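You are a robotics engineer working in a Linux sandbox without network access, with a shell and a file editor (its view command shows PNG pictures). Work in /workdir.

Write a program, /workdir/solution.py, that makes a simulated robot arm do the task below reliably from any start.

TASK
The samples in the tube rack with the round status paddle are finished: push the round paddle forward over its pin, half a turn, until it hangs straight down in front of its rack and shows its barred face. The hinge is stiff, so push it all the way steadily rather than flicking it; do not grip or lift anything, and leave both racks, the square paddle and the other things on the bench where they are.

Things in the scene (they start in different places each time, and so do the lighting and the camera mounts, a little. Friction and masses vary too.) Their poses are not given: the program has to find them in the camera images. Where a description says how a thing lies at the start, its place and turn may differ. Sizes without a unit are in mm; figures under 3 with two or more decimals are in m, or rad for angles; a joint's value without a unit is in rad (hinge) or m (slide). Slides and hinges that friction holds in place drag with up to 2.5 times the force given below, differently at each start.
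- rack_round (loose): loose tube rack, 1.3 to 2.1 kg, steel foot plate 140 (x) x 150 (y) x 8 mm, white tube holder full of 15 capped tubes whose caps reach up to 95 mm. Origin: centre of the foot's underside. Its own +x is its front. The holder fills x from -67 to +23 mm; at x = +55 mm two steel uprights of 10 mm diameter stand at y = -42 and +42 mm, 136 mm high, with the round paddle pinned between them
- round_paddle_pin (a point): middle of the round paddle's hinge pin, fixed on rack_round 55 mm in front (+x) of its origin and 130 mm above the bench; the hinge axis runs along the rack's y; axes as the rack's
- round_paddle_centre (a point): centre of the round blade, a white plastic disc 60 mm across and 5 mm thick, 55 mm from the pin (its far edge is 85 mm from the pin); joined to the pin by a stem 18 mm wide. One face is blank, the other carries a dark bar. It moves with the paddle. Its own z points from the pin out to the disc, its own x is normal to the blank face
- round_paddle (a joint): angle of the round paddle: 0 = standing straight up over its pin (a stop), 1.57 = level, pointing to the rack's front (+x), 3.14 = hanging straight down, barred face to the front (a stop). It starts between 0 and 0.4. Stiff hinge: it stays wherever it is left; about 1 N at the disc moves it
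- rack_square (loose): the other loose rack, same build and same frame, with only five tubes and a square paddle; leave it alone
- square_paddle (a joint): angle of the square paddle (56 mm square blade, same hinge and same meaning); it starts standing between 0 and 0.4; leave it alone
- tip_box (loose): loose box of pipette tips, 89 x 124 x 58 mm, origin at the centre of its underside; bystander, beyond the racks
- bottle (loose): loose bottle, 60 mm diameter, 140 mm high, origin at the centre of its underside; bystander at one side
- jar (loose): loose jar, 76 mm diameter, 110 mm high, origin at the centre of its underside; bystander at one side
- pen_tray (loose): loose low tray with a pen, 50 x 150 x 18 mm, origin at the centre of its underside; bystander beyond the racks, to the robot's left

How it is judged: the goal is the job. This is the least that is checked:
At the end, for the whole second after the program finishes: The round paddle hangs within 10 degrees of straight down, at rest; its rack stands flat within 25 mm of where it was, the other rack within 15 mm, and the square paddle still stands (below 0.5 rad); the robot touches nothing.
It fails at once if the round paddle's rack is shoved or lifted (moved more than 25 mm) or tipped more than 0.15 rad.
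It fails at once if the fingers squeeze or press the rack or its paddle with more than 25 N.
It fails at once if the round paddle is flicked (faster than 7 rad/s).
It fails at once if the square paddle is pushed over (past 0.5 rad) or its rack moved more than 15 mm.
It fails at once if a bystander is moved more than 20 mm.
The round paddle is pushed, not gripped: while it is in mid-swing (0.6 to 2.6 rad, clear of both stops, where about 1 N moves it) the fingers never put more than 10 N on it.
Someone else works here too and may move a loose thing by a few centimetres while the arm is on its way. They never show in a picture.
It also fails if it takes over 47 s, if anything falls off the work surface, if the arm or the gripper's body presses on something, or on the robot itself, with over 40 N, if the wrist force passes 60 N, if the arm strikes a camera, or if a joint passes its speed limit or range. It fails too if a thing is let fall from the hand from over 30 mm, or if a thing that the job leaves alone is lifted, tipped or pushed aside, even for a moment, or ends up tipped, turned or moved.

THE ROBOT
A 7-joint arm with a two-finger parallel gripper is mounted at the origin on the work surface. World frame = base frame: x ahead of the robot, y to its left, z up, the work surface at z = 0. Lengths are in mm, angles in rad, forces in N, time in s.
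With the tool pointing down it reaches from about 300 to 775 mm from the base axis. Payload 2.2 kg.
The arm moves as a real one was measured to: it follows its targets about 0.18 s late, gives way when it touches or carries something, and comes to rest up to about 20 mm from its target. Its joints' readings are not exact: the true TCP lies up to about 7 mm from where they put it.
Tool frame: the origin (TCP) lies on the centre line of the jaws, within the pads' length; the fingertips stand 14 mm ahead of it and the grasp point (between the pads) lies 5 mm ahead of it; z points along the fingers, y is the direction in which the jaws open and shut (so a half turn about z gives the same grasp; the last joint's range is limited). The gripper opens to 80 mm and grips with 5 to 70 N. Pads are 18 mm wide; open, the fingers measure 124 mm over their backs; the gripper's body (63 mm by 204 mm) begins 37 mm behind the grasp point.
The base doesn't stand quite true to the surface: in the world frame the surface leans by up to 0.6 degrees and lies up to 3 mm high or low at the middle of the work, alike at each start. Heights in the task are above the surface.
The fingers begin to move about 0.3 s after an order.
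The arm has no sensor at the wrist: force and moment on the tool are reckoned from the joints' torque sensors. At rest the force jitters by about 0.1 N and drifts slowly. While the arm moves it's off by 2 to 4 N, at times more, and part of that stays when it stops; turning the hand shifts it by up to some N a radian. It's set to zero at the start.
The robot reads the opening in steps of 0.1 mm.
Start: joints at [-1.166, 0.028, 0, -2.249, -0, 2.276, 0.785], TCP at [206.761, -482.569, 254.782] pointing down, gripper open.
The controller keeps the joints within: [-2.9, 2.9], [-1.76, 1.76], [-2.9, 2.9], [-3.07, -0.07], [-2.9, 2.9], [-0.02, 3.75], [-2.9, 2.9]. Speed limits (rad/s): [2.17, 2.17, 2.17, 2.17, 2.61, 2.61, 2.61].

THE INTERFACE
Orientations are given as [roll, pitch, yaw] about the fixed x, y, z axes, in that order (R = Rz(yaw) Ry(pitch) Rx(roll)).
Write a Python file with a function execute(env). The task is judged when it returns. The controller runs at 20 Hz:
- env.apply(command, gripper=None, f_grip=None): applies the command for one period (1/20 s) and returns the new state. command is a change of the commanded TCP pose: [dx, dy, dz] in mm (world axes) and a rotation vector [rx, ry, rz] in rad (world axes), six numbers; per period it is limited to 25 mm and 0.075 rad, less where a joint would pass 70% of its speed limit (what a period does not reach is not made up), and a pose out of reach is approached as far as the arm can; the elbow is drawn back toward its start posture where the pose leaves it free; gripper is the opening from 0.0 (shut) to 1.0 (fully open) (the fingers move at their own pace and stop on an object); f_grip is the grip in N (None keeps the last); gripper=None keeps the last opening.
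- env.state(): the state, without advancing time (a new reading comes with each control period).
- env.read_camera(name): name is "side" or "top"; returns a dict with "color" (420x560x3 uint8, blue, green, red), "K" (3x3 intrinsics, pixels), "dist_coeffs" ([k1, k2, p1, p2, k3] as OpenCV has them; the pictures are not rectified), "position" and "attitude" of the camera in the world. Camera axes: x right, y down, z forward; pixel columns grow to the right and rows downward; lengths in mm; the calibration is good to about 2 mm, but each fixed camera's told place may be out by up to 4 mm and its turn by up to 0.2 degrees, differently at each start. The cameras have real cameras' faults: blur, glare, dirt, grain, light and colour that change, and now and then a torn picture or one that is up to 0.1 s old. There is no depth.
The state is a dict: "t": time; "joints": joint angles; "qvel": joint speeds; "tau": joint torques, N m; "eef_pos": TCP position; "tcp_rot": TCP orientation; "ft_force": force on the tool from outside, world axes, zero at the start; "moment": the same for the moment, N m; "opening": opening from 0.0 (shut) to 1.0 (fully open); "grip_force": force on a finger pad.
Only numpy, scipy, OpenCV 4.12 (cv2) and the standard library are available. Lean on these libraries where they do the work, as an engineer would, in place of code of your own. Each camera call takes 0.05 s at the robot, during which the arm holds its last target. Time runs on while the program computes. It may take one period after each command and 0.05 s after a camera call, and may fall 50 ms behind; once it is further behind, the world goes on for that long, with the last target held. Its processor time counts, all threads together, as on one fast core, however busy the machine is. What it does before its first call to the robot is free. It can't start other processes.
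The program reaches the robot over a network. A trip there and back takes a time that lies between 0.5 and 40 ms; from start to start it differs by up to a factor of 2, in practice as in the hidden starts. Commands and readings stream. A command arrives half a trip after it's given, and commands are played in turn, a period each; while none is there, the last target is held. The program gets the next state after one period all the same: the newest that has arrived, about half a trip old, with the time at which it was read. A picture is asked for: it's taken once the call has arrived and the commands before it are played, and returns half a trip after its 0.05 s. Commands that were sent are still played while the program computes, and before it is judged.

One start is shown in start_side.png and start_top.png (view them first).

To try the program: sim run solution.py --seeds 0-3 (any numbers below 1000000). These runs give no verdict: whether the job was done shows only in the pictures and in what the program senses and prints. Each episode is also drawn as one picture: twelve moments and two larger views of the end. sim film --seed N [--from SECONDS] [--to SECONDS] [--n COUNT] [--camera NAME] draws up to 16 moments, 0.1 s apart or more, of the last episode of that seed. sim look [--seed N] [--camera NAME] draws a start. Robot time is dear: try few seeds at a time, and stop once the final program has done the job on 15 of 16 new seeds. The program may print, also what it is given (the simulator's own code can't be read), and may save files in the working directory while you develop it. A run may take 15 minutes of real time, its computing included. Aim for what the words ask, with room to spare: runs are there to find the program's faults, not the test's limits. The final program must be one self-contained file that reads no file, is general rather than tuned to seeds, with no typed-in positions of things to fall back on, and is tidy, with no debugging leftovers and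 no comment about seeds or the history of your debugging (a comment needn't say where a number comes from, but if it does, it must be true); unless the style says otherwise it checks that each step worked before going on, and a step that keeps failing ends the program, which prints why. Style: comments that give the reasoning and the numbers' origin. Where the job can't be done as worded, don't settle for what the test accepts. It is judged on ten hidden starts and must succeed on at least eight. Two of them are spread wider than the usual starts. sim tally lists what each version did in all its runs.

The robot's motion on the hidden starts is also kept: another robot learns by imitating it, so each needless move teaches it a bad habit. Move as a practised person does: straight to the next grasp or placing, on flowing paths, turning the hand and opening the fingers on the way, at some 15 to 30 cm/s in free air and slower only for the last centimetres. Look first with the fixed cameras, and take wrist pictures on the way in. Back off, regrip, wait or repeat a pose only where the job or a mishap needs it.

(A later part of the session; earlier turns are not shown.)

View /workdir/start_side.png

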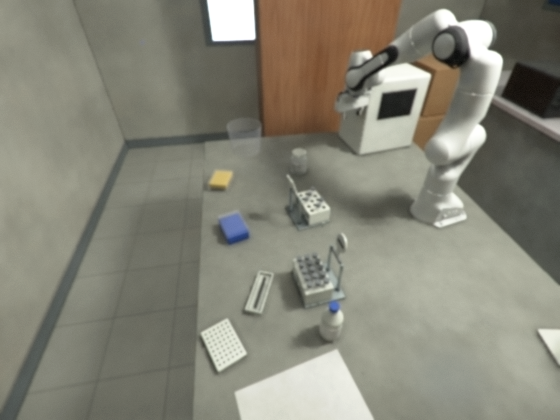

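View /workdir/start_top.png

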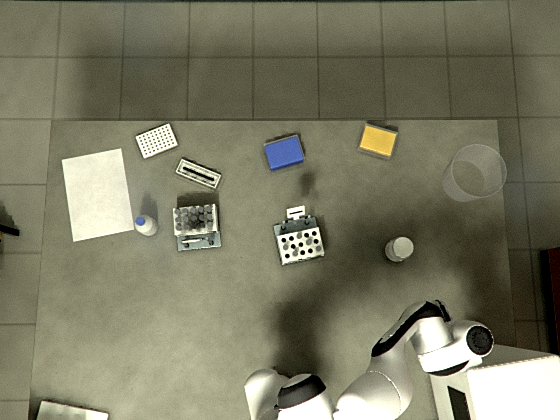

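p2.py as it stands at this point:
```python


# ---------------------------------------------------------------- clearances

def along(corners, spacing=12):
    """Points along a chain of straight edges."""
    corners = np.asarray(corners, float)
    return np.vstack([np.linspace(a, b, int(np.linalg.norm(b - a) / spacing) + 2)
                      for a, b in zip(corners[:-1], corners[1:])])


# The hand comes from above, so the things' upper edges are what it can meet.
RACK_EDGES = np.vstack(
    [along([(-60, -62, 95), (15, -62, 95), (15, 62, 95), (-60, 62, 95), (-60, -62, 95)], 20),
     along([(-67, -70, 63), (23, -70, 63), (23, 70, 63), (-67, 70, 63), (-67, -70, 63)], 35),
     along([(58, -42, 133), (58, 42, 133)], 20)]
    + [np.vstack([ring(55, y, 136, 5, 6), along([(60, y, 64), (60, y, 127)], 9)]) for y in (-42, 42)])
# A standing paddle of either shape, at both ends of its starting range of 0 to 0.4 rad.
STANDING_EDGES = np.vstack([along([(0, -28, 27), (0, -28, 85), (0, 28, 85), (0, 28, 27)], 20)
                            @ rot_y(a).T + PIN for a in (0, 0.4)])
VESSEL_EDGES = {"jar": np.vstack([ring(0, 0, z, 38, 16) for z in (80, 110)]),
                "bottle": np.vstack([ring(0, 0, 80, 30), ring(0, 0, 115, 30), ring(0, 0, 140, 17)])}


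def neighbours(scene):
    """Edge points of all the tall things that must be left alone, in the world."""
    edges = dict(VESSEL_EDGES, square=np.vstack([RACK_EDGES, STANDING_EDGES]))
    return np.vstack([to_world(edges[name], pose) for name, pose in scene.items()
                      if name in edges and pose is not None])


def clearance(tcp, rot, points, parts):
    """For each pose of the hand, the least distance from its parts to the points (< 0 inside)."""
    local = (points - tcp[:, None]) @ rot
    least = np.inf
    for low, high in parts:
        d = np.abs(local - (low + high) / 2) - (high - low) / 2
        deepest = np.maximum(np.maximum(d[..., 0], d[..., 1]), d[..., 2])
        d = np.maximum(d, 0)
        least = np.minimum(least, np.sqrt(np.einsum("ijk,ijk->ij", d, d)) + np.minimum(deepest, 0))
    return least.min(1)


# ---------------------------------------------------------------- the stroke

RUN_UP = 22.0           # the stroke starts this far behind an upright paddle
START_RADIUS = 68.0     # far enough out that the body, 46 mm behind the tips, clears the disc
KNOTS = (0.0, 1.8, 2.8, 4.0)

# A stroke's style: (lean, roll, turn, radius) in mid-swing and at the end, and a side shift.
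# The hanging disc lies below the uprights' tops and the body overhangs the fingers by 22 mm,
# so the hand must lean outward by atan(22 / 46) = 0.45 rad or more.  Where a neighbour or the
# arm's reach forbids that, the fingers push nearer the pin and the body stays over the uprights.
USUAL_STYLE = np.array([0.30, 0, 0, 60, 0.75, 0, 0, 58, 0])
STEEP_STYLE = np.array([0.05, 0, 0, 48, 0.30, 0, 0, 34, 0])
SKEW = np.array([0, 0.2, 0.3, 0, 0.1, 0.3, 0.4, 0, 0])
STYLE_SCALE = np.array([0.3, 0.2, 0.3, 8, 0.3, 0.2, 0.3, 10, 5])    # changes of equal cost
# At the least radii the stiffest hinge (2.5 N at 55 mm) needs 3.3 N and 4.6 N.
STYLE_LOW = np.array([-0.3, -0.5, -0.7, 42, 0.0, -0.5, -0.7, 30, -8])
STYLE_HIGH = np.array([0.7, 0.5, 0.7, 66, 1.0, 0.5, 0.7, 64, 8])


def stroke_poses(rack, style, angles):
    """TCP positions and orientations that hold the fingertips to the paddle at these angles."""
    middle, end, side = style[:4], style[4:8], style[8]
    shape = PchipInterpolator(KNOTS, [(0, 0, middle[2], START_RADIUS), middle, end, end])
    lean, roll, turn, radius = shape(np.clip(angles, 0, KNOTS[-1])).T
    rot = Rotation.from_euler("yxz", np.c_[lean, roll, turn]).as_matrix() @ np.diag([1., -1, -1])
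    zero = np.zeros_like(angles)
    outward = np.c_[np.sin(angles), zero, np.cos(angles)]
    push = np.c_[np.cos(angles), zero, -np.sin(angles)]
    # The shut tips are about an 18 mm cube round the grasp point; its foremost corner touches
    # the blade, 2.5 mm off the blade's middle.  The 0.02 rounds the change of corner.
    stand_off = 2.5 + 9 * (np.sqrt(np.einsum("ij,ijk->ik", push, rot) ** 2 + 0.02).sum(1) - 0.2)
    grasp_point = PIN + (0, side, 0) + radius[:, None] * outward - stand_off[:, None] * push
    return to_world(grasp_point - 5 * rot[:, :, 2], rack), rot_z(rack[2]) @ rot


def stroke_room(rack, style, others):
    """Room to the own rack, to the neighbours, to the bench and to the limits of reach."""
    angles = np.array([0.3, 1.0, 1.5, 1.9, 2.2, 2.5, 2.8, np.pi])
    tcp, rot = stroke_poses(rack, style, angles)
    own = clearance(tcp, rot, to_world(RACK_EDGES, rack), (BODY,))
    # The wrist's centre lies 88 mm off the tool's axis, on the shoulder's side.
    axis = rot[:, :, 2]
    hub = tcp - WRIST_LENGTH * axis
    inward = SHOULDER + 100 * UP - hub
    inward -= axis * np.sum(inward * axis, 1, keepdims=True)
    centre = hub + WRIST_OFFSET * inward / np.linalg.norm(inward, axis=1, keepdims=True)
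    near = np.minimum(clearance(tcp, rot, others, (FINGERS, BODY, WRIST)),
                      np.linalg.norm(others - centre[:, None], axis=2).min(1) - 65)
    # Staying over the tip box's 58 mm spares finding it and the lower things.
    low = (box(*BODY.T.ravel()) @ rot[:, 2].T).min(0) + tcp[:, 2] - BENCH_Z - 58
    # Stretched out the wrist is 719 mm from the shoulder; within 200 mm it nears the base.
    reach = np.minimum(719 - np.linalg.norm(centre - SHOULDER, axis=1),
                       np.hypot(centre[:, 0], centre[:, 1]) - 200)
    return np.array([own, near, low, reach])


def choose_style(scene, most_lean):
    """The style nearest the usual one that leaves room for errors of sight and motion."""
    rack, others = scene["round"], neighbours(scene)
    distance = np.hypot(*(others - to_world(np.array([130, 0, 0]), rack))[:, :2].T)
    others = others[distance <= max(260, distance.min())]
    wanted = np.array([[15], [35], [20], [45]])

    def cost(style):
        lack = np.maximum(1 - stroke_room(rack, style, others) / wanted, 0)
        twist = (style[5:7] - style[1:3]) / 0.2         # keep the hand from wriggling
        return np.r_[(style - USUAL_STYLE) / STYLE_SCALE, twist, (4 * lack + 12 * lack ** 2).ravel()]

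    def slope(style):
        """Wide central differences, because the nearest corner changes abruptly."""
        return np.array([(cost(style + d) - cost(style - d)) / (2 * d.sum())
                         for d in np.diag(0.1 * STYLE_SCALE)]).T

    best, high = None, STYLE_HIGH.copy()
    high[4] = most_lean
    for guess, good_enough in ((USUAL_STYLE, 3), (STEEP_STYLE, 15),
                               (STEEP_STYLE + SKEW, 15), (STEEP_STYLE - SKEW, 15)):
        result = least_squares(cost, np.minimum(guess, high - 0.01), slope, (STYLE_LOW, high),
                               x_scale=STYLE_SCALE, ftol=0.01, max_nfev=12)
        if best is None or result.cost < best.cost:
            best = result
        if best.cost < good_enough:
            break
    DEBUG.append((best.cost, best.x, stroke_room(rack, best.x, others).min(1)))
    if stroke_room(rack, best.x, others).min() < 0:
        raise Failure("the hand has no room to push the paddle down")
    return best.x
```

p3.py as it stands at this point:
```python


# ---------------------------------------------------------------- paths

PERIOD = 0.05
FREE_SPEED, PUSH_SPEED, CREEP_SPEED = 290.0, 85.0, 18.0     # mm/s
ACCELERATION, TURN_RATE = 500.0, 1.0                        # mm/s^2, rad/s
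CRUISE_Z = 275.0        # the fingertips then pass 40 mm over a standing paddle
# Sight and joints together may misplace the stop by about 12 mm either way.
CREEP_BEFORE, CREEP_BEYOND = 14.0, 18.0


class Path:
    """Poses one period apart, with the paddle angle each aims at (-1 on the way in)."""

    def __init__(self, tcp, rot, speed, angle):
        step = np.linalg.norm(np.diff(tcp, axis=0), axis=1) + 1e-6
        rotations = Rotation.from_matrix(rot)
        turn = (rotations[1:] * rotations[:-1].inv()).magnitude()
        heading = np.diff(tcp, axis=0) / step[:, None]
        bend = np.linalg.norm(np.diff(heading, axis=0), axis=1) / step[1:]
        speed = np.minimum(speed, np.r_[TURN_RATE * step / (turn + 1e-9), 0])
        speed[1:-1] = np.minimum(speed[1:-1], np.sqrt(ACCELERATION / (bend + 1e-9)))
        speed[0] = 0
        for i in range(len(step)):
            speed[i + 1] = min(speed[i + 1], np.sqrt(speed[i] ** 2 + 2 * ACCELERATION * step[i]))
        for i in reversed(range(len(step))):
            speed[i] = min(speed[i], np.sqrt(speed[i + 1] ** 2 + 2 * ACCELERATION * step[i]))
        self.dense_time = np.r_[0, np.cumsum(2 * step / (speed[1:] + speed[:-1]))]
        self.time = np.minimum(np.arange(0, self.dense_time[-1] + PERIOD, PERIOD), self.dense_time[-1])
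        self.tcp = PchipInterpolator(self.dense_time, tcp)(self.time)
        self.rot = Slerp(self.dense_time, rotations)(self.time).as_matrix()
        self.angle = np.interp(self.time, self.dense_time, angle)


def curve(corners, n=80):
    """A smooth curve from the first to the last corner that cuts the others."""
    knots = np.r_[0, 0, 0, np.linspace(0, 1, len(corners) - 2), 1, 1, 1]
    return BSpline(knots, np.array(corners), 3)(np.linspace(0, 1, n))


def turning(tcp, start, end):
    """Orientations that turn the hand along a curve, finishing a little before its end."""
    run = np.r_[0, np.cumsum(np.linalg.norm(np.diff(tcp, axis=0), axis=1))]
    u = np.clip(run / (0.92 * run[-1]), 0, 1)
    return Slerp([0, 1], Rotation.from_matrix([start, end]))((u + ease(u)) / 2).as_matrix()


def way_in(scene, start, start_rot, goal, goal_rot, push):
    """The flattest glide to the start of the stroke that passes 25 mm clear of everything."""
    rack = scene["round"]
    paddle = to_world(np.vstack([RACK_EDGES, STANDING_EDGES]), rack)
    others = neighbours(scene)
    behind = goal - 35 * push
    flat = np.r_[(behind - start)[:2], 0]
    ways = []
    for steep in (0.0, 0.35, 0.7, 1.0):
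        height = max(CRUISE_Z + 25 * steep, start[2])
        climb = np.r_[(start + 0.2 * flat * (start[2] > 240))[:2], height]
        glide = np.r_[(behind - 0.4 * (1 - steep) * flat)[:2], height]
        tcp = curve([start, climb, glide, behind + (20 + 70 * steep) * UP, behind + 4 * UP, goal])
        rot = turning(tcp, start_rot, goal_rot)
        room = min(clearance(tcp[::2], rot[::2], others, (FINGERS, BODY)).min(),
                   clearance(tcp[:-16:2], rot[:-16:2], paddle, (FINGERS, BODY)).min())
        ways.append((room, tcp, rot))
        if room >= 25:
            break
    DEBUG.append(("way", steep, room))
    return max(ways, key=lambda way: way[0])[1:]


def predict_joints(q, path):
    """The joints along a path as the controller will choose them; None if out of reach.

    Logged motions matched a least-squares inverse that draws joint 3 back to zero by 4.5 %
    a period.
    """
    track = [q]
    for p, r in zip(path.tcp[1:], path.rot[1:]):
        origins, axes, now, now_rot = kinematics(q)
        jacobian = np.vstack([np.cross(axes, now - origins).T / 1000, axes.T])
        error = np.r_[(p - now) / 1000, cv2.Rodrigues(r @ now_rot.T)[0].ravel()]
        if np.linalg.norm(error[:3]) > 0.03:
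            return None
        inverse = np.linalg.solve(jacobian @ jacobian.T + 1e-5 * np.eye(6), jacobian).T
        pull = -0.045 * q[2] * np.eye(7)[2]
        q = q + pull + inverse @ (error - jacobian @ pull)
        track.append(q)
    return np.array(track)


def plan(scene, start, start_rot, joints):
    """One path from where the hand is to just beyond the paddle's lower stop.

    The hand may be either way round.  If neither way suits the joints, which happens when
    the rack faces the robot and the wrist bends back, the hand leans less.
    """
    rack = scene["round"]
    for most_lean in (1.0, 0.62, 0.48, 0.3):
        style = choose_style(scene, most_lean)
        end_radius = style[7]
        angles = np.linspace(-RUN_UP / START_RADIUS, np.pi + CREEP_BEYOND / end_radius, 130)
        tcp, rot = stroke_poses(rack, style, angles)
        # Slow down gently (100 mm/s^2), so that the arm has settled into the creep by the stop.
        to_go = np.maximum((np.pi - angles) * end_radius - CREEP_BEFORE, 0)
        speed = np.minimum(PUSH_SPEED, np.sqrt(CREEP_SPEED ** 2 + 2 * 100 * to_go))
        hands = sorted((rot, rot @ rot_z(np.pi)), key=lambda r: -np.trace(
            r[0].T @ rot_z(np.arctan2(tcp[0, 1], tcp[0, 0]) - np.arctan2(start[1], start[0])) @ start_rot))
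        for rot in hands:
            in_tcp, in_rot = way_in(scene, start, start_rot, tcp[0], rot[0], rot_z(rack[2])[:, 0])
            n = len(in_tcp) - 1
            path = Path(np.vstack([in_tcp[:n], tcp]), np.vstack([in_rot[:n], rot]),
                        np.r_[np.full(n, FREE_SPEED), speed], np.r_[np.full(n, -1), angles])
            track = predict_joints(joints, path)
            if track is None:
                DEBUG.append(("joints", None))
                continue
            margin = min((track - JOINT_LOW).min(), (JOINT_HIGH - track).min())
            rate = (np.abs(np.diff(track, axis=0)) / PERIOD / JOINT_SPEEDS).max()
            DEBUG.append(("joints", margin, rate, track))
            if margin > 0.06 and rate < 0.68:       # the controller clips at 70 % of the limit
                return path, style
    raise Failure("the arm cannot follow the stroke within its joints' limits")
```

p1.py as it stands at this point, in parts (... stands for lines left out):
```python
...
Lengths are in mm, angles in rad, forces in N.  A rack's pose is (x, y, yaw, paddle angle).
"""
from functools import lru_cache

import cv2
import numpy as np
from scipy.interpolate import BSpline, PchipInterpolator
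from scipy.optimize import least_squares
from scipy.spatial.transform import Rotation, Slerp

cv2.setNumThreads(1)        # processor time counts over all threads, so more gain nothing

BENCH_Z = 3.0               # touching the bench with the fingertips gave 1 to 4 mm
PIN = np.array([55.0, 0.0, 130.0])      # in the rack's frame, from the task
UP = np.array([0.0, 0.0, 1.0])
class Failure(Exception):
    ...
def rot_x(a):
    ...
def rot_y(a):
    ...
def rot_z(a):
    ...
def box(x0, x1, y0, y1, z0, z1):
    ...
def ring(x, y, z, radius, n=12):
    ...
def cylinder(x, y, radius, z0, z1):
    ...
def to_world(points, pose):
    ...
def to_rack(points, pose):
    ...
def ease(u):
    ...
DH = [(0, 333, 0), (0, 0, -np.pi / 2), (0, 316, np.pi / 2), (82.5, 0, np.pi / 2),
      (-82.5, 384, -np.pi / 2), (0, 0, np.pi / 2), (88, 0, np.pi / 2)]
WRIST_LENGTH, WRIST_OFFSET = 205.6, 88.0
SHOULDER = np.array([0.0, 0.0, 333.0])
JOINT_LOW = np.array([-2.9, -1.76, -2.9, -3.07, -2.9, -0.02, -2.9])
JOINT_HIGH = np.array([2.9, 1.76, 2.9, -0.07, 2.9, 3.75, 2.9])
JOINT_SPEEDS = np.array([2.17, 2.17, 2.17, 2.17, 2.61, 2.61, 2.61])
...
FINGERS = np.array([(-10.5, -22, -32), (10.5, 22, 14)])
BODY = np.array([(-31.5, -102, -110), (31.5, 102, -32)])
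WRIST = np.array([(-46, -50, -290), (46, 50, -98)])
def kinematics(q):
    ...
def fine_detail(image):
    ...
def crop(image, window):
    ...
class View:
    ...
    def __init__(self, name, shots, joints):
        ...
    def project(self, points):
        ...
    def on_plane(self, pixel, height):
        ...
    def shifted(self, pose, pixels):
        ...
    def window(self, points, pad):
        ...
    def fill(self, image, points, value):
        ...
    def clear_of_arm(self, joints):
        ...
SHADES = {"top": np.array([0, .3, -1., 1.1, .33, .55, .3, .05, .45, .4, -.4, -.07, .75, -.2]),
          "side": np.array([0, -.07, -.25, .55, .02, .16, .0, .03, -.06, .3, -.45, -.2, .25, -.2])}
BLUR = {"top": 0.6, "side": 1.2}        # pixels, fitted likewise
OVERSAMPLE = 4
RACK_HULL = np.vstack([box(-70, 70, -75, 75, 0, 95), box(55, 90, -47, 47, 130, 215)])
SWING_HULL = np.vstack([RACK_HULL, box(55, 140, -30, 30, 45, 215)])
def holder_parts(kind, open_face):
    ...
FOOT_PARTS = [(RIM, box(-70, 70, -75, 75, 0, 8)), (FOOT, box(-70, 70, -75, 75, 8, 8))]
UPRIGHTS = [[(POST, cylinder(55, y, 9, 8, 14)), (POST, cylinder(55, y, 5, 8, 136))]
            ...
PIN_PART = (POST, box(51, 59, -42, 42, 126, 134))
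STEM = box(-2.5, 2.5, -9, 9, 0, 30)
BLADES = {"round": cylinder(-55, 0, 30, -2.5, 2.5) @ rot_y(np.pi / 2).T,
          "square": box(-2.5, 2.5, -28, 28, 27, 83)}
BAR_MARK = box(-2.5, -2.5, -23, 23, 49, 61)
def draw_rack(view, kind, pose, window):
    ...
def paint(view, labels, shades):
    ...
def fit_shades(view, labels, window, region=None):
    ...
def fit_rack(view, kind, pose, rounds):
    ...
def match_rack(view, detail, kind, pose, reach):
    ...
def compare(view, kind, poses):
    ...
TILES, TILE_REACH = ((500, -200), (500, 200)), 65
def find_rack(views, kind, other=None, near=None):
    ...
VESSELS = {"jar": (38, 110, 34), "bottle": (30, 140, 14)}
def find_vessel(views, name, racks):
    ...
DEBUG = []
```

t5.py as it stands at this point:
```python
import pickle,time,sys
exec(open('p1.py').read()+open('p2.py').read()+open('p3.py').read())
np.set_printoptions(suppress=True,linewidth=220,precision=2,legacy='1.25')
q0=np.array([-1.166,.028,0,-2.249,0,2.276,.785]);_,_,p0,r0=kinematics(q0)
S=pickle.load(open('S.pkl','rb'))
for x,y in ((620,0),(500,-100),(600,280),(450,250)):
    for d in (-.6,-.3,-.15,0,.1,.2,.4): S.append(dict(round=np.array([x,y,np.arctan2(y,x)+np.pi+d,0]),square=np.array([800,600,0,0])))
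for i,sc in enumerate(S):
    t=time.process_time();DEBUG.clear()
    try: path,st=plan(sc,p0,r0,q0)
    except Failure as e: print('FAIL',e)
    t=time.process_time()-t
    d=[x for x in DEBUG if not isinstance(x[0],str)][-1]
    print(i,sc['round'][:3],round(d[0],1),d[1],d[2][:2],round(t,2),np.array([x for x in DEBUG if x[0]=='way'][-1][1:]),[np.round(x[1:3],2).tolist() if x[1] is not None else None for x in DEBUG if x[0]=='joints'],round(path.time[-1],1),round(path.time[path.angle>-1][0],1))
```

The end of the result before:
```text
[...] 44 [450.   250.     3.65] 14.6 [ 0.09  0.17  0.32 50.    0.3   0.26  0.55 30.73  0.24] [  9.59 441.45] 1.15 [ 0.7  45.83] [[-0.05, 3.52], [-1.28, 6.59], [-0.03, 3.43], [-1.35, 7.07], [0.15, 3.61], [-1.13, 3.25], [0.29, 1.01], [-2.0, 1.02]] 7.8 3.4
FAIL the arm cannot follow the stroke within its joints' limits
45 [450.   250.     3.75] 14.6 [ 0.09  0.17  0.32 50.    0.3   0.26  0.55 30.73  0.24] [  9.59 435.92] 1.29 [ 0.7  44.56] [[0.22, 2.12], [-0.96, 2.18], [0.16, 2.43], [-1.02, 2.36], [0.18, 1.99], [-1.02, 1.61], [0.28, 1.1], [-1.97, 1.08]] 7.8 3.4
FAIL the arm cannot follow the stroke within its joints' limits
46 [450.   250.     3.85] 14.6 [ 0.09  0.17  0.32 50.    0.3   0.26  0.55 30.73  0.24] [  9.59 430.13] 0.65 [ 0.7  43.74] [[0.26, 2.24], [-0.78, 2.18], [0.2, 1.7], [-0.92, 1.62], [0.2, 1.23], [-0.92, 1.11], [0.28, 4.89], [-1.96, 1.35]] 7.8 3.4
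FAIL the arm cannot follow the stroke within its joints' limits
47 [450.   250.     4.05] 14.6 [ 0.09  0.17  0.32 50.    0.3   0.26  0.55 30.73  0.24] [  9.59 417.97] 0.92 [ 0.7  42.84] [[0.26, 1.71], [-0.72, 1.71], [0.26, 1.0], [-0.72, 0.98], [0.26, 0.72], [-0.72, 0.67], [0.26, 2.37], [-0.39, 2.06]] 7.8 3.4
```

```bash
cd /workdir; python3 - <<'E'
s=open('p2.py').read()
a=s.index("    # The shut tips are about");b=s.index("    return to_world(grasp_point")
s=s[:a]+'''    # The shut tips are about an 18 mm cube round the grasp point.  Its foremost corner touches
    # the blade, 2.5 mm off the blade's middle; tanh smooths the change from corner to corner.
    side_on = np.einsum("ij,ijk->ik", push, rot)
    corner = 9 * np.c_[np.tanh(side_on[:, :2] / 0.15), np.ones_like(angles)]
    contact = PIN + (0, side, 0) + radius[:, None] * outward - 2.5 * push
    grasp_point = contact - np.einsum("ijk,ik->ij", rot, corner)
'''+s[b:]
s=s.replace("START_RADIUS = 68.0 ","START_RADIUS = 60.0 ").replace("    shape = Pchip","    shape = Pchip")
s=s.replace("USUAL_STYLE = np.array([0.30, 0, 0, 60, 0.75, 0, 0, 58, 0])","USUAL_STYLE = np.array([0.30, 0, 0, 58, 0.78, 0, 0, 56, 0])")
s=s.replace("STEEP_STYLE = np.array([0.05, 0, 0, 48, 0.30, 0, 0, 34, 0])","STEEP_STYLE = np.array([0.05, 0, 0, 48, 0.24, 0, 0, 32, 0])")
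s=s.replace("[0.3, 0.2, 0.3, 8, 0.3, 0.2, 0.3, 10, 5]","[0.3, 0.15, 0.2, 8, 0.3, 0.15, 0.2, 10, 5]")
s=s.replace("42, 0.0, -0.5","42, 0.2, -0.5").replace("wanted = np.array([[15], [35]","wanted = np.array([[14], [32]")
s=s.replace("high[4] = most_lean","high[[0, 4]] = most_lean / 2, most_lean").replace("(STEEP_STYLE, 15),","(STEEP_STYLE, 20),").replace("SKEW, 15","SKEW, 20")
open('p2.py','w').write(s)
s=open('p3.py').read()
a=s.index("        self.dense_time = ");b=s.index("def curve")
s=s[:a]+'''        self.tcp, self.rot, self.angle = tcp, rot, angle
        self.retime(2 * step / (speed[1:] + speed[:-1]))

    def retime(self, durations):
        """Give each step its duration and sample the path anew."""
        old = np.r_[0, np.cumsum(durations)]
        new = np.linspace(0, old[-1], int(np.ceil(old[-1] / PERIOD)) + 1)
        self.tcp = PchipInterpolator(old, self.tcp)(new)
        self.rot = Slerp(old, Rotation.from_matrix(self.rot))(new).as_matrix()
        self.angle = np.interp(new, old, self.angle)


'''+s[b:]
s=s.replace('''        tcp = curve([start, climb, glide, behind + (20 + 70 * steep) * UP, behind + 4 * UP, goal])
''','''        # The elbow folds up if the hand cuts close by the base, so the way bows outward there.
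        middle = (climb + glide) / 2
        middle[:2] *= max(1, 420 / np.hypot(*middle[:2])) if np.linalg.norm(flat) > 300 else 1
        tcp = curve([start, climb, middle, glide, behind + (20 + 70 * steep) * UP,
                     behind + 4 * UP, goal])
''').replace("tcp[:-16:2], rot[:-16:2]","tcp[:-20:2], rot[:-20:2]").replace("n=80","n=100")
a=s.index("def predict_joints");b=s.index("def plan(")
s=s[:b]+'''def suit_to_joints(path, joints):
    """Slow the path where a joint would hurry; False if the joints cannot follow it."""
    for allowed in (1.1, 0.68):     # the controller clips at 70 % of a joint's speed limit
        track = predict_joints(joints, path)
        if track is None or min((track - JOINT_LOW).min(), (JOINT_HIGH - track).min()) < 0.12:
            DEBUG.append(("joints", None))
            return False
        rate = (np.abs(np.diff(track, axis=0)) / PERIOD / JOINT_SPEEDS).max(1)
        DEBUG.append(("joints", min((track - JOINT_LOW).min(), (JOINT_HIGH - track).min()), rate.max()))
        if rate.max() > allowed:
            return False
        if rate.max() < 0.6 or allowed < 1:
            return True
        stretch = gaussian_filter1d(maximum_filter1d(np.maximum(rate / 0.5, 1), 7), 2)
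        path.retime(PERIOD * stretch)


'''+s[b:]
a=s.index("            track = predict_joints(joints, path)\n            if track is None:");b=s.index('    raise Failure("the arm cannot')
s=s[:a]+"            if suit_to_joints(path, joints):\n                return path, style\n"+s[b:]
s=s.replace("(1.0, 0.62, 0.48, 0.3)","(1.0, 0.65, 0.45, 0.25)")
open('p3.py','w').write(s)
s=open('p1.py').read().replace("from scipy.optimize","from scipy.ndimage import gaussian_filter1d, maximum_filter1d\nfrom scipy.optimize");open('p1.py','w').write(s)
s=open('t5.py').read().replace("round(path.time[-1],1),round(path.time[path.angle>-1][0],1)","len(path.tcp)/20,(path.angle<=-1).sum()/20");open('t5.py','w').write(s)
E
export OMP_NUM_THREADS=1 OPENBLAS_NUM_THREADS=1; python3 t5.py
```

```text
0 [ 497.53 -106.5     1.4 ] 3.2 [ 0.15 -0.03 -0.09 57.16  0.66 -0.1  -0.1  35.16  0.22] [12.67 28.71] 0.31 [ 0.   60.69] [[0.64, 0.36]] 7.55 3.1
FAIL the arm cannot follow the stroke within its joints' limits
1 [496.93 254.54   2.32] 14.3 [-0.15 -0.12 -0.32 46.28  0.21 -0.08 -0.34 30.48  3.08] [ 9.75 25.72] 1.23 [ 0.   59.09] [None, None, None, None, None, None, None, None] 7.55 3.1
2 [521.03 216.11   5.69] 0.0 [ 0.3   0.    0.   58.    0.78  0.    0.   56.    0.  ] [ 14.27 144.  ] 0.04 [ 0.  46.6] [[0.44, 0.34]] 8.05 3.45
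3 [447.79 163.9    0.11] 0.0 [ 0.3   0.    0.   58.    0.78  0.    0.   56.    0.  ] [14.27 77.7 ] 0.04 [ 0.   59.78] [[0.34, 0.43]] 7.7 3.1
4 [ 552.26 -255.45    0.88] 0.0 [ 0.3   0.    0.   58.    0.78  0.    0.   56.    0.  ] [ 14.27 182.95] 0.04 [ 0.   61.63] [[0.81, 0.27]] 7.25 2.65
5 [ 460.08 -248.17    1.16] 0.0 [ 0.3   0.    0.   58.    0.78  0.    0.   56.    0.  ] [14.27 77.6 ] 0.06 [ 0.   58.37] [None, [0.75, 0.29]] 7.45 2.85
6 [466.6  251.28   6.02] 0.0 [ 0.3   0.    0.   58.    0.78  0.    0.   56.    0.  ] [14.27 97.62] 0.04 [ 0.   52.16] [[0.36, 0.39]] 8.05 3.45
7 [ 551.25 -113.93    1.3 ] 8.6 [-0.02 -0.   -0.   49.39  0.24 -0.    0.   30.41  0.  ] [ 9.95 28.7 ] 0.13 [ 0.   63.82] [[0.7, 0.26]] 7.35 3.1
8 [428.8  115.38   5.62] 13.6 [-0.1  -0.21 -0.25 45.66  0.23 -0.07 -0.28 30.72  4.25] [ 9.73 28.55] 0.22 [ 0.   36.45] [[0.32, 0.36]] 7.15 3.0
9 [ 580.88 -213.38    3.77] 0.0 [ 0.3   0.    0.   58.    0.78  0.    0.   56.    0.  ] [14.27 64.93] 0.04 [ 0.35 27.07] [[0.8, 0.57]] 7.35 2.75
10 [ 541.43 -266.07    3.52] 0.0 [ 0.3   0.    0.   58.    0.78  0.    0.   56.    0.  ] [14.27 58.29] 0.07 [ 0.35 29.36] [[0.71, 0.74], [0.71, 0.5]] 7.4 2.5
11 [345.14 268.98   5.56] 0.0 [ 0.3   0.    0.   58.    0.78  0.    0.   56.    0.  ] [14.27 43.24] 0.04 [ 0.35 32.1 ] [[0.26, 0.35]] 8.15 3.55
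12 [437.53 -81.4    5.97] 0.0 [ 0.3   0.    0.   58.    0.78  0.    0.   56.    0.  ] [ 14.27 148.34] 0.04 [ 0.   52.67] [[0.45, 0.42]] 6.95 2.35
13 [464.38 123.29   0.49] 0.0 [ 0.3   0.    0.   58.    0.78  0.    0.   56.    0.  ] [ 14.27 123.61] 0.04 [ 0.   66.37] [[0.38, 0.44]] 7.5 2.9
14 [ 612.63 -107.51    3.24] 2.6 [ 0.3  -0.    0.   58.    0.65 -0.    0.   34.24 -0.  ] [ 12.46 152.38] 0.25 [ 0.35 28.41] [None, None, [0.18, 1.02], [0.18, 0.5]] 7.7 2.8
15 [ 537.71 -147.53    4.04] 0.0 [ 0.3   0.    0.   58.    0.78  0.    0.   56.    0.  ] [14.27 38.09] 0.05 [ 0.35 26.6 ] [[0.72, 0.46]] 7.6 3.0
16 [463.01 196.19   5.23] 0.0 [ 0.3   0.    0.   58.    0.78  0.    0.   56.    0.  ] [ 14.27 179.9 ] 0.04 [ 0.35 27.8 ] [[0.43, 0.33]] 8.0 3.4
17 [556.83 159.24   4.72] 0.0 [ 0.3  -0.01  0.   58.    0.76 -0.02  0.01 54.95  0.22] [13.46 31.26] 0.1 [ 0.7  49.19] [[0.51, 0.35]] 8.5 3.9
18 [ 515.78 -164.32    1.68] 0.0 [ 0.3   0.    0.   58.    0.78  0.    0.   56.    0.  ] [ 14.27 177.23] 0.07 [ 0.   58.29] [None, [0.69, 0.46]] 8.05 3.45
19 [557.67 -84.2    3.55] 2.6 [ 0.3   0.   -0.   58.    0.65  0.   -0.   34.24  0.  ] [ 12.46 132.47] 0.24 [ 0.35 26.7 ] [[0.48, 1.22], None, [0.48, 0.9], [0.48, 0.51]] 7.6 2.75
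20 [620.     0.     2.54] 4.2 [ 0.22 -0.    0.   58.    0.45 -0.    0.   30.11 -0.  ] [ 12.4  409.71] 0.37 [ 0.   48.35] [None, None, None, None, [0.46, 0.34]] 7.5 3.0
21 [620.     0.     2.84] 4.2 [ 0.22  0.   -0.   58.    0.45  0.   -0.   30.11  0.  ] [ 12.4  445.53] 0.38 [ 0.   32.19] [None, None, None, None, [0.57, 0.37]] 7.5 3.0
22 [620.     0.     2.99] 4.2 [ 0.22 -0.    0.   58.    0.45 -0.    0.   30.11 -0.  ] [ 12.4 456.6] 0.42 [ 0.35 35.04] [None, None, None, None, [0.47, 0.32]] 7.55 3.05
23 [620.     0.     3.14] 4.2 [ 0.22 -0.    0.   58.    0.45 -0.    0.   30.11 -0.  ] [ 12.4  468.97] 0.37 [ 0.35 30.22] [None, None, None, None, [0.45, 0.27]] 7.55 3.05
24 [620.     0.     3.24] 4.2 [ 0.22  0.   -0.   58.    0.45  0.   -0.   30.11  0.  ] [ 12.4  478.29] 0.37 [ 0.35 27.98] [None, None, None, None, [0.46, 0.27]] 7.55 3.05
25 [620.     0.     3.34] 2.6 [ 0.3   0.   -0.   58.    0.65  0.   -0.   34.24  0.  ] [ 12.46 493.21] 0.24 [ 0.35 26.51] [None, None, [0.15, 0.82], [0.15, 0.5]] 7.8 3.1
26 [620.     0.     3.54] 2.6 [ 0.3   0.   -0.   58.    0.65  0.   -0.   34.24  0.  ] [ 12.46 512.94] 0.24 [ 0.7  50.89] [None, None, [0.22, 0.98], [0.21, 0.52]] 8.25 3.25
27 [ 500.   -100.      2.34] 6.6 [ 0.12  0.   -0.   58.    0.25  0.   -0.   30.    0.  ] [ 10.5 530. ] 0.52 [ 0.   52.29] [None, None, None, None, None, None, [0.34, 0.3]] 6.95 2.45
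28 [ 500.   -100.      2.64] 6.6 [ 0.12 -0.    0.   58.    0.25 -0.    0.   30.   -0.  ] [ 10.5 567.5] 0.54 [ 0.   48.13] [None, None, None, None, None, None, [0.26, 0.31]] 7.0 2.5
29 [ 500.   -100.      2.79] 6.6 [ 0.12  0.   -0.   58.    0.25  0.   -0.   30.    0.  ] [ 10.5  578.63] 0.64 [ 0.   39.61] [None, None, None, None, None, None, [0.24, 0.23]] 7.05 2.5
30 [ 500.   -100.      2.94] 6.6 [ 0.12  0.   -0.   58.    0.25  0.   -0.   30.    0.  ] [ 10.5  588.16] 0.73 [ 0.   30.47] [None, None, None, None, [0.17, 2.1], None, [0.23, 0.2]] 7.05 2.5
31 [ 500.   -100.      3.04] 6.6 [ 0.12  0.   -0.   58.    0.25  0.   -0.   30.    0.  ] [ 10.5  595.77] 0.66 [ 0.35 39.86] [[0.19, 3.18], None, [0.19, 3.08], None, [0.19, 1.91], None, [0.23, 0.2]] 7.05 2.55
32 [ 500.   -100.      3.14] 6.6 [ 0.12 -0.    0.   58.    0.25 -0.    0.   30.   -0.  ] [ 10.5  604.24] 0.62 [ 0.35 36.77] [[0.28, 2.12], None, [0.21, 2.19], None, [0.21, 1.35], None, [0.24, 0.2]] 7.1 2.55
33 [ 500.   -100.      3.34] 4.2 [ 0.22 -0.    0.   58.    0.45 -0.    0.   30.11 -0.  ] [ 12.4  630.04] 0.42 [ 0.35 32.1 ] [[0.28, 1.59], None, [0.27, 1.26], None, [0.26, 0.87], [0.27, 0.5]] 7.45 2.55
34 [600.   280.     2.98] 4.2 [ 0.22  0.   -0.   58.    0.45  0.   -0.   30.11  0.  ] [ 12.4  239.31] 0.38 [ 0.   38.99] [None, None, None, None, [0.49, 0.37]] 8.25 3.75
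35 [600.   280.     3.28] 4.2 [ 0.22 -0.    0.   58.    0.45 -0.    0.   30.11 -0.  ] [ 12.4  271.64] 0.39 [ 0.35 28.51] [None, None, [0.22, 1.1], None, [0.49, 0.37]] 8.3 3.8
36 [600.   280.     3.43] 2.6 [ 0.3  -0.    0.   58.    0.65 -0.    0.   34.24 -0.  ] [ 12.46 295.83] 0.25 [ 0.7  50.82] [None, None, [0.19, 0.86], [0.19, 0.49]] 8.75 3.95
37 [600.   280.     3.58] 2.6 [ 0.3   0.   -0.   58.    0.65  0.   -0.   34.24  0.  ] [ 12.46 312.72] 0.23 [ 0.7  48.78] [None, None, [0.17, 0.4]] 8.35 3.95
38 [600.   280.     3.68] 2.6 [ 0.3   0.   -0.   58.    0.65  0.   -0.   34.24  0.  ] [ 12.46 323.6 ] 0.24 [ 0.7  47.75] [None, None, [0.19, 0.4]] 8.35 3.95
39 [600.   280.     3.78] 2.6 [ 0.3  -0.    0.   58.    0.65 -0.    0.   34.24 -0.  ] [ 12.46 329.23] 0.39 [ 0.7  46.83] [None, None, [0.22, 0.39]] 8.35 3.95
40 [600.   280.     3.98] 0.0 [ 0.3   0.    0.   58.    0.78  0.    0.   56.    0.  ] [ 14.27 334.64] 0.13 [ 0.7  45.57] [[0.16, 1.09], [0.16, 0.51]] 9.2 3.95
41 [450.   250.     3.05] 6.6 [ 0.12 -0.    0.   58.    0.25 -0.    0.   30.   -0.  ] [ 10.5  374.91] 0.91 [ 0.   44.25] [None, None, None, None, None, None, [0.36, 0.33]] 8.0 3.45
42 [450.   250.     3.35] 6.6 [ 0.12 -0.    0.   58.    0.25 -0.    0.   30.   -0.  ] [ 10.5  407.64] 0.96 [ 0.35 33.76] [None, None, None, None, None, None, [0.27, 0.33]] 8.05 3.55
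43 [450.  250.    3.5] 6.6 [ 0.12  0.   -0.   58.    0.25  0.   -0.   30.    0.  ] [ 10.5  423.73] 0.86 [ 0.35 27.91] [None, None, None, None, None, None, [0.25, 0.33]] 8.05 3.55
44 [450.   250.     3.65] 6.6 [ 0.12  0.   -0.   58.    0.25  0.   -0.   30.    0.  ] [ 10.5  439.21] 0.65 [ 0.7  51.71] [None, None, None, None, [0.18, 2.19], None, [0.24, 0.27]] 8.2 3.65
45 [450.   250.     3.75] 6.6 [ 0.12  0.   -0.   58.    0.25  0.   -0.   30.    0.  ] [ 10.5  447.81] 0.64 [ 0.7  50.34] [[0.18, 3.23], None, [0.17, 3.34], None, [0.2, 1.65], None, [0.25, 0.26]] 8.2 3.7
46 [450.   250.     3.85] 6.6 [ 0.12 -0.    0.   58.    0.25 -0.    0.   30.   -0.  ] [ 10.5  452.59] 0.59 [ 0.7  49.21] [[0.27, 2.23], None, [0.23, 2.09], None, [0.22, 1.25], None, [0.26, 0.26]] 8.2 3.7
47 [450.   250.     4.05] 4.2 [ 0.22 -0.    0.   58.    0.45 -0.    0.   30.11 -0.  ] [ 12.4 453.5] 0.42 [ 0.7  47.61] [[0.28, 1.54], None, [0.28, 1.25], None, [0.28, 0.83], [0.28, 0.5]] 8.55 3.7
```

```bash
cd /workdir; python3 - <<'E'
s=open('p2.py').read()
s=s.replace("    own = clearance(tcp, rot, to_world(RACK_EDGES, rack), (BODY,))","""    # Forward errors cancel once the fingers touch the paddle, but errors of height do not.
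    own = clearance(tcp, rot, to_world(RACK_EDGES + 6 * UP, rack), (BODY,))""")
s=s.replace("np.array([[14], [32]","np.array([[8], [32]").replace("0.78, 0, 0, 56","0.72, 0, 0, 56").replace("(4 * lack + 12 * lack ** 2)","(weight * (lack + 3 * lack ** 2))")
s=s.replace("\n    def cost(style):","    weight = np.array([[2.5], [4], [4], [4]])\n\n    def cost(style):")
open('p2.py','w').write(s)
s=open('p3.py').read()
a=s.index("def turning");b=s.index("def way_in")
s=s[:a]+'''def bearing(point):
    return np.arctan2(point[1], point[0])


def turning(tcp, start, end):
    """Orientations that turn the hand along a curve, finishing a little before its end.

    The turn is reckoned on top of the base's own swing, so the last joint takes the short way.
    """
    run = np.r_[0, np.cumsum(np.linalg.norm(np.diff(tcp, axis=0), axis=1))]
    u = np.clip(run / (0.92 * run[-1]), 0, 1)
    u = (u + ease(u)) / 2
    swing = bearing(tcp[-1]) - bearing(tcp[0])
    own_turn = Slerp([0, 1], Rotation.from_matrix([start, rot_z(-swing) @ end]))(u)
    return (Rotation.from_rotvec(np.outer(swing * u, UP)) * own_turn).as_matrix()


'''+s[b:]
a=s.index("        hands = sorted");b=s.index("        for rot in hands")
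s=s[:a]+'''        carried = rot_z(bearing(tcp[0]) - bearing(start)) @ start_rot
        hands = sorted((rot, rot @ rot_z(np.pi)), key=lambda r: -np.trace(r[0].T @ carried))
'''+s[b:]
open('p3.py','w').write(s)
E
export OMP_NUM_THREADS=1 OPENBLAS_NUM_THREADS=1; python3 t5.py | cut -c1-200 | head -36
cat > p4.py <<'E'


# ---------------------------------------------------------------- driving the arm

class Arm:
    """Streams poses to the controller and trims away the arm's standing error."""

    LAG = 0.19      # s from a target to the reading that follows it, as logged

    def __init__(self, env):
        self.env, self.state = env, env.state()
        self.tcp = np.array(self.state["eef_pos"])
        self.rot = Rotation.from_euler("xyz", self.state["tcp_rot"]).as_matrix()
        self.trim = np.zeros(3)
        self.times, self.targets = [self.state["t"]], [self.tcp]

    def behind(self):
        """How far the hand is from where the targets should have brought it by now."""
        then = self.state["t"] - self.LAG
        due = [np.interp(then, self.times[-12:], axis) for axis in np.transpose(self.targets[-12:])]
        return due - self.state["eef_pos"]

    def step(self, tcp, rot, trimming=True):
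        change = np.zeros(3)
        if trimming:
            # Trim slowly against the lag, and less at speed, where the error is mostly inertia.
            speed = np.linalg.norm(tcp - self.tcp) / PERIOD
            gain = 1.8 * PERIOD / (1 + (speed / 150) ** 2)
            change = np.clip(self.trim + gain * self.behind(), -25, 25) - self.trim
        turn = Rotation.from_matrix(rot @ self.rot.T).as_rotvec()
        # The fingers shut at once, to make one stiff pusher; they grip nothing.
        self.state = self.env.apply(np.r_[tcp - self.tcp + change, turn], gripper=0.0, f_grip=10)
        self.tcp, self.rot, self.trim = tcp, rot, self.trim + change
        self.times.append(self.state["t"])
        self.targets.append(tcp)

    def follow(self, path):
        for tcp, rot in zip(path.tcp[1:], path.rot[1:]):
            self.step(tcp, rot)

    def look(self, name, count=1):
        shots = [self.env.read_camera(name) for _ in range(count)]
        self.state = self.env.state()
        self.times.append(self.state["t"])
        self.targets.append(self.tcp)
        return View(name, shots, self.state["joints"])


def execute(env):
    import pickle, time
    arm = Arm(env)
    views = {n: arm.look(n, 3) for n in ("top", "side")}
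    sq = find_rack(views, "square"); ro = find_rack(views, "round", sq)
    b = find_vessel(views, "bottle", [sq, ro]); j = find_vessel(views, "jar", [sq, ro, b])
    scene = dict(round=ro, square=sq, bottle=b, jar=j)
    path, style = plan(scene, arm.tcp, arm.rot, arm.state["joints"])
    print(scene, style.round(2))
    L, pics = [], []
    push = -rot_z(ro[2])[:, 0]
    hist = []
    for i in range(1, len(path.tcp)):
        a = path.angle[i]
        left = (np.pi - a) * style[7]
        arm.step(path.tcp[i], path.rot[i], left > CREEP_BEFORE)
        L.append((a, left, arm.behind(), arm.trim, arm.state))
        if a <= -0.2 and i % 6 == 0:
            pics.append((arm.state, [env.read_camera(n) for n in ("top", "side")]))
        if left < CREEP_BEFORE:
            hist.append(arm.behind() @ push)
            if hist[-1] - min(hist) > 4.5: break
    p = arm.tcp
    t = curve([p, p - 25 * push, p - 25 * push + 40 * UP, p - 25 * push + 150 * UP])
    arm.follow(Path(t, np.array([arm.rot] * len(t)), np.full(len(t), FREE_SPEED), np.zeros(len(t))))
    for _ in range(3): arm.step(arm.tcp, arm.rot)
    end = (arm.state, [[env.read_camera(n) for _ in range(3)] for n in ("top", "side")])
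    pickle.dump(dict(scene=scene, style=style, L=L, pics=pics, end=end, views={n: v.colour.astype(np.uint8) for n, v in views.items()}),
                open("runs/r_%d_%d.pkl" % (ro[0], ro[1]), "wb"))
E
mkdir -p runs; cat p1.py p2.py p3.py p4.py > dev.py
```

```text
0 [ 497.53 -106.5     1.4 ] 2.8 [ 0.13 -0.04 -0.07 57.11  0.6  -0.11 -0.07 36.53  0.43] [ 7.13 29.51] 0.2 [ 0.   61.28] [[0.63, 0.38]] 7.55 3.15
1 [496.93 254.54   2.32] 12.5 [-0.14 -0.18 -0.24 50.52  0.33 -0.29 -0.41 30.96  3.26] [ 6.94 26.03] 0.24 [ 0.  60.1] [[0.43, 0.89], [0.43, 0.5]] 8.85 4.2
2 [521.03 216.11   5.69] 0.0 [ 0.3   0.    0.   58.    0.72  0.    0.   56.    0.  ] [ 11.05 141.85] 0.04 [ 0.  46.6] [[0.44, 0.32]] 8.05 3.45
3 [447.79 163.9    0.11] 0.0 [ 0.3   0.    0.   58.    0.72  0.    0.   56.    0.  ] [11.05 77.7 ] 0.04 [ 0.   59.78] [[0.34, 0.37]] 7.7 3.1
4 [ 552.26 -255.45    0.88] 0.0 [ 0.3   0.    0.   58.    0.72  0.    0.   56.    0.  ] [ 11.05 180.12] 0.03 [ 0.   61.63] [[0.81, 0.26]] 7.25 2.65
5 [ 460.08 -248.17    1.16] 0.0 [ 0.3   0.    0.   58.    0.72  0.    0.   56.    0.  ] [11.05 87.71] 0.06 [ 0.   58.37] [None, [0.75, 0.29]] 7.45 2.85
6 [466.6  251.28   6.02] 0.0 [ 0.3   0.    0.   58.    0.72  0.    0.   56.    0.  ] [11.05 98.8 ] 0.04 [ 0.   52.16] [[0.36, 0.34]] 8.05 3.45
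7 [ 551.25 -113.93    1.3 ] 10.2 [-0.02 -0.   -0.   48.81  0.25 -0.   -0.   30.44  0.  ] [ 4.25 27.44] 0.21 [ 0.   63.77] [[0.7, 0.26]] 7.35 3.15
8 [428.8  115.38   5.62] 14.6 [-0.1  -0.2  -0.26 45.67  0.24 -0.07 -0.29 30.44  4.2 ] [ 4.24 27.77] 0.18 [ 0.   36.43] [[0.32, 0.37]] 7.15 3.0
9 [ 580.88 -213.38    3.77] 0.0 [ 0.3   0.    0.   58.    0.72  0.    0.   56.    0.  ] [11.05 64.93] 0.04 [ 0.35 27.07] [[0.8, 0.51]] 7.35 2.75
10 [ 541.43 -266.07    3.52] 0.0 [ 0.3   0.    0.   58.    0.72  0.    0.   56.    0.  ] [11.05 57.69] 0.06 [ 0.35 29.36] [[0.71, 0.67], [0.71, 0.5]] 7.3 2.5
11 [345.14 268.98   5.56] 0.0 [ 0.3   0.    0.   58.    0.72  0.    0.   56.    0.  ] [11.05 40.97] 0.04 [ 0.35 32.1 ] [[0.26, 0.35]] 8.15 3.55
12 [437.53 -81.4    5.97] 0.0 [ 0.3   0.    0.   58.    0.72  0.    0.   56.    0.  ] [ 11.05 148.34] 0.03 [ 0.   52.67] [[0.45, 0.36]] 6.95 2.35
13 [464.38 123.29   0.49] 0.0 [ 0.3   0.    0.   58.    0.72  0.    0.   56.    0.  ] [ 11.05 126.85] 0.04 [ 0.   66.37] [[0.38, 0.37]] 7.5 2.9
14 [ 612.63 -107.51    3.24] 3.9 [ 0.22  0.   -0.   58.    0.45  0.   -0.   30.22  0.  ] [  6.89 152.38] 0.26 [ 0.35 28.41] [None, None, None, None, [0.52, 0.26]] 7.3 2.8
15 [ 537.71 -147.53    4.04] 0.0 [ 0.3   0.    0.   58.    0.72  0.    0.   56.    0.  ] [11.05 44.38] 0.04 [ 0.35 26.6 ] [[0.72, 0.42]] 7.6 3.0
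16 [463.01 196.19   5.23] 0.0 [ 0.3   0.    0.   58.    0.72  0.    0.   56.    0.  ] [ 11.05 177.57] 0.04 [ 0.35 27.8 ] [[0.43, 0.33]] 8.0 3.4
17 [556.83 159.24   4.72] 0.0 [ 0.3   0.    0.   58.    0.72  0.    0.   56.    0.  ] [11.05 38.76] 0.04 [ 0.7  49.17] [[0.51, 0.34]] 8.5 3.9
18 [ 515.78 -164.32    1.68] 0.0 [ 0.3   0.    0.   58.    0.72  0.    0.   56.    0.  ] [ 11.05 188.98] 0.06 [ 0.   58.29] [None, [0.69, 0.42]] 8.05 3.45
19 [557.67 -84.2    3.55] 0.0 [ 0.3   0.    0.   58.    0.65  0.    0.   57.06 -0.  ] [  7.68 131.26] 0.16 [ 0.35 26.7 ] [[0.48, 1.11], None, [0.48, 0.98], [0.48, 0.5]] 7.95 2.75
20 [620.     0.     2.54] 0.0 [ 0.3   0.    0.   58.    0.72  0.    0.   56.    0.  ] [ 11.05 404.66] 0.1 [ 0.   48.34] [None, [0.66, 0.98], [0.66, 0.5]] 9.7 4.5
21 [620.     0.     2.84] 3.9 [ 0.22 -0.    0.   58.    0.45 -0.    0.   30.22 -0.  ] [  6.89 445.52] 0.25 [ 0.   32.19] [None, None, None, None, [0.57, 0.37]] 7.5 3.0
22 [620.     0.     2.99] 3.9 [ 0.22 -0.    0.   58.    0.45 -0.    0.   30.22 -0.  ] [  6.89 456.58] 0.27 [ 0.35 35.04] [None, None, None, None, [0.47, 0.33]] 7.55 3.05
23 [620.     0.     3.14] 3.9 [ 0.22 -0.    0.   58.    0.45 -0.    0.   30.22 -0.  ] [  6.89 468.94] 0.28 [ 0.35 30.22] [None, None, None, None, [0.45, 0.27]] 7.55 3.05
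24 [620.     0.     3.24] 3.9 [ 0.22  0.   -0.   58.    0.45  0.   -0.   30.22  0.  ] [  6.89 478.27] 0.3 [ 0.35 27.98] [None, None, None, None, [0.46, 0.27]] 7.55 3.05
25 [620.     0.     3.34] 3.9 [ 0.22  0.   -0.   58.    0.45  0.   -0.   30.22  0.  ] [  6.89 488.3 ] 0.26 [ 0.35 26.51] [None, None, None, None, [0.48, 0.27]] 7.55 3.05
26 [620.     0.     3.54] 3.9 [ 0.22  0.   -0.   58.    0.45  0.   -0.   30.22  0.  ] [  6.89 509.92] 0.26 [ 0.7  50.89] [None, None, [0.15, 1.35], None, [0.58, 0.3]] 7.7 3.2
27 [ 500.   -100.      2.34] 0.0 [ 0.3   0.    0.   58.    0.72  0.    0.   56.    0.  ] [ 11.05 521.01] 0.09 [ 0.   51.99] [None, [0.33, 0.99], [0.34, 0.5]] 9.5 4.2
28 [ 500.   -100.      2.64] 7.5 [ 0.12 -0.    0.   58.    0.25 -0.    0.   30.   -0.  ] [  4.69 567.5 ] 0.48 [ 0.   48.13] [None, [0.25, 1.94], None, [0.25, 2.1], None, [0.23, 1.18], [0.26, 0.31]] 7.
29 [ 500.   -100.      2.79] 7.5 [ 0.12 -0.    0.   58.    0.25 -0.    0.   30.   -0.  ] [  4.69 578.63] 0.53 [ 0.   39.61] [None, [0.25, 2.62], None, [0.23, 2.29], None, [0.19, 1.83], [0.24, 0.23]] 7
30 [ 500.   -100.      2.94] 7.5 [ 0.12  0.   -0.   58.    0.25  0.   -0.   30.    0.  ] [  4.69 588.16] 0.6 [ 0.   30.47] [None, None, None, None, [0.17, 2.11], [0.17, 0.89], [0.17, 0.75], [0.23, 0.2
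31 [ 500.   -100.      3.04] 7.5 [ 0.12  0.   -0.   58.    0.25  0.   -0.   30.    0.  ] [  4.69 595.77] 0.54 [ 0.35 39.86] [[0.24, 2.32], None, [0.19, 3.25], None, [0.19, 1.92], None, [0.23, 0.2]] 7.
32 [ 500.   -100.      3.14] 7.5 [ 0.12 -0.    0.   58.    0.25 -0.    0.   30.   -0.  ] [  4.69 604.24] 0.5 [ 0.35 36.77] [[0.25, 2.11], None, [0.24, 2.02], None, [0.21, 1.36], None, [0.24, 0.2]] 7.1
33 [ 500.   -100.      3.34] 3.9 [ 0.22 -0.    0.   58.    0.45 -0.    0.   30.22 -0.  ] [  6.89 630.01] 0.3 [ 0.35 32.1 ] [[0.27, 1.4], None, [0.27, 1.27], None, [0.26, 0.87], [0.27, 0.5]] 7.45 2.55
34 [600.   280.     2.98] 0.0 [ 0.3   0.    0.   58.    0.72  0.    0.   56.    0.  ] [ 11.05 239.55] 0.1 [ 0.   39.61] [None, [0.49, 0.93], [0.49, 0.51]] 10.2 5.1
35 [600.   280.     3.28] 3.9 [ 0.22 -0.    0.   58.    0.45 -0.    0.   30.22 -0.  ] [  6.89 271.59] 0.28 [ 0.35 28.51] [None, None, [0.15, 1.64], [0.18, 1.36], [0.49, 0.37]] 8.3 3.8
```

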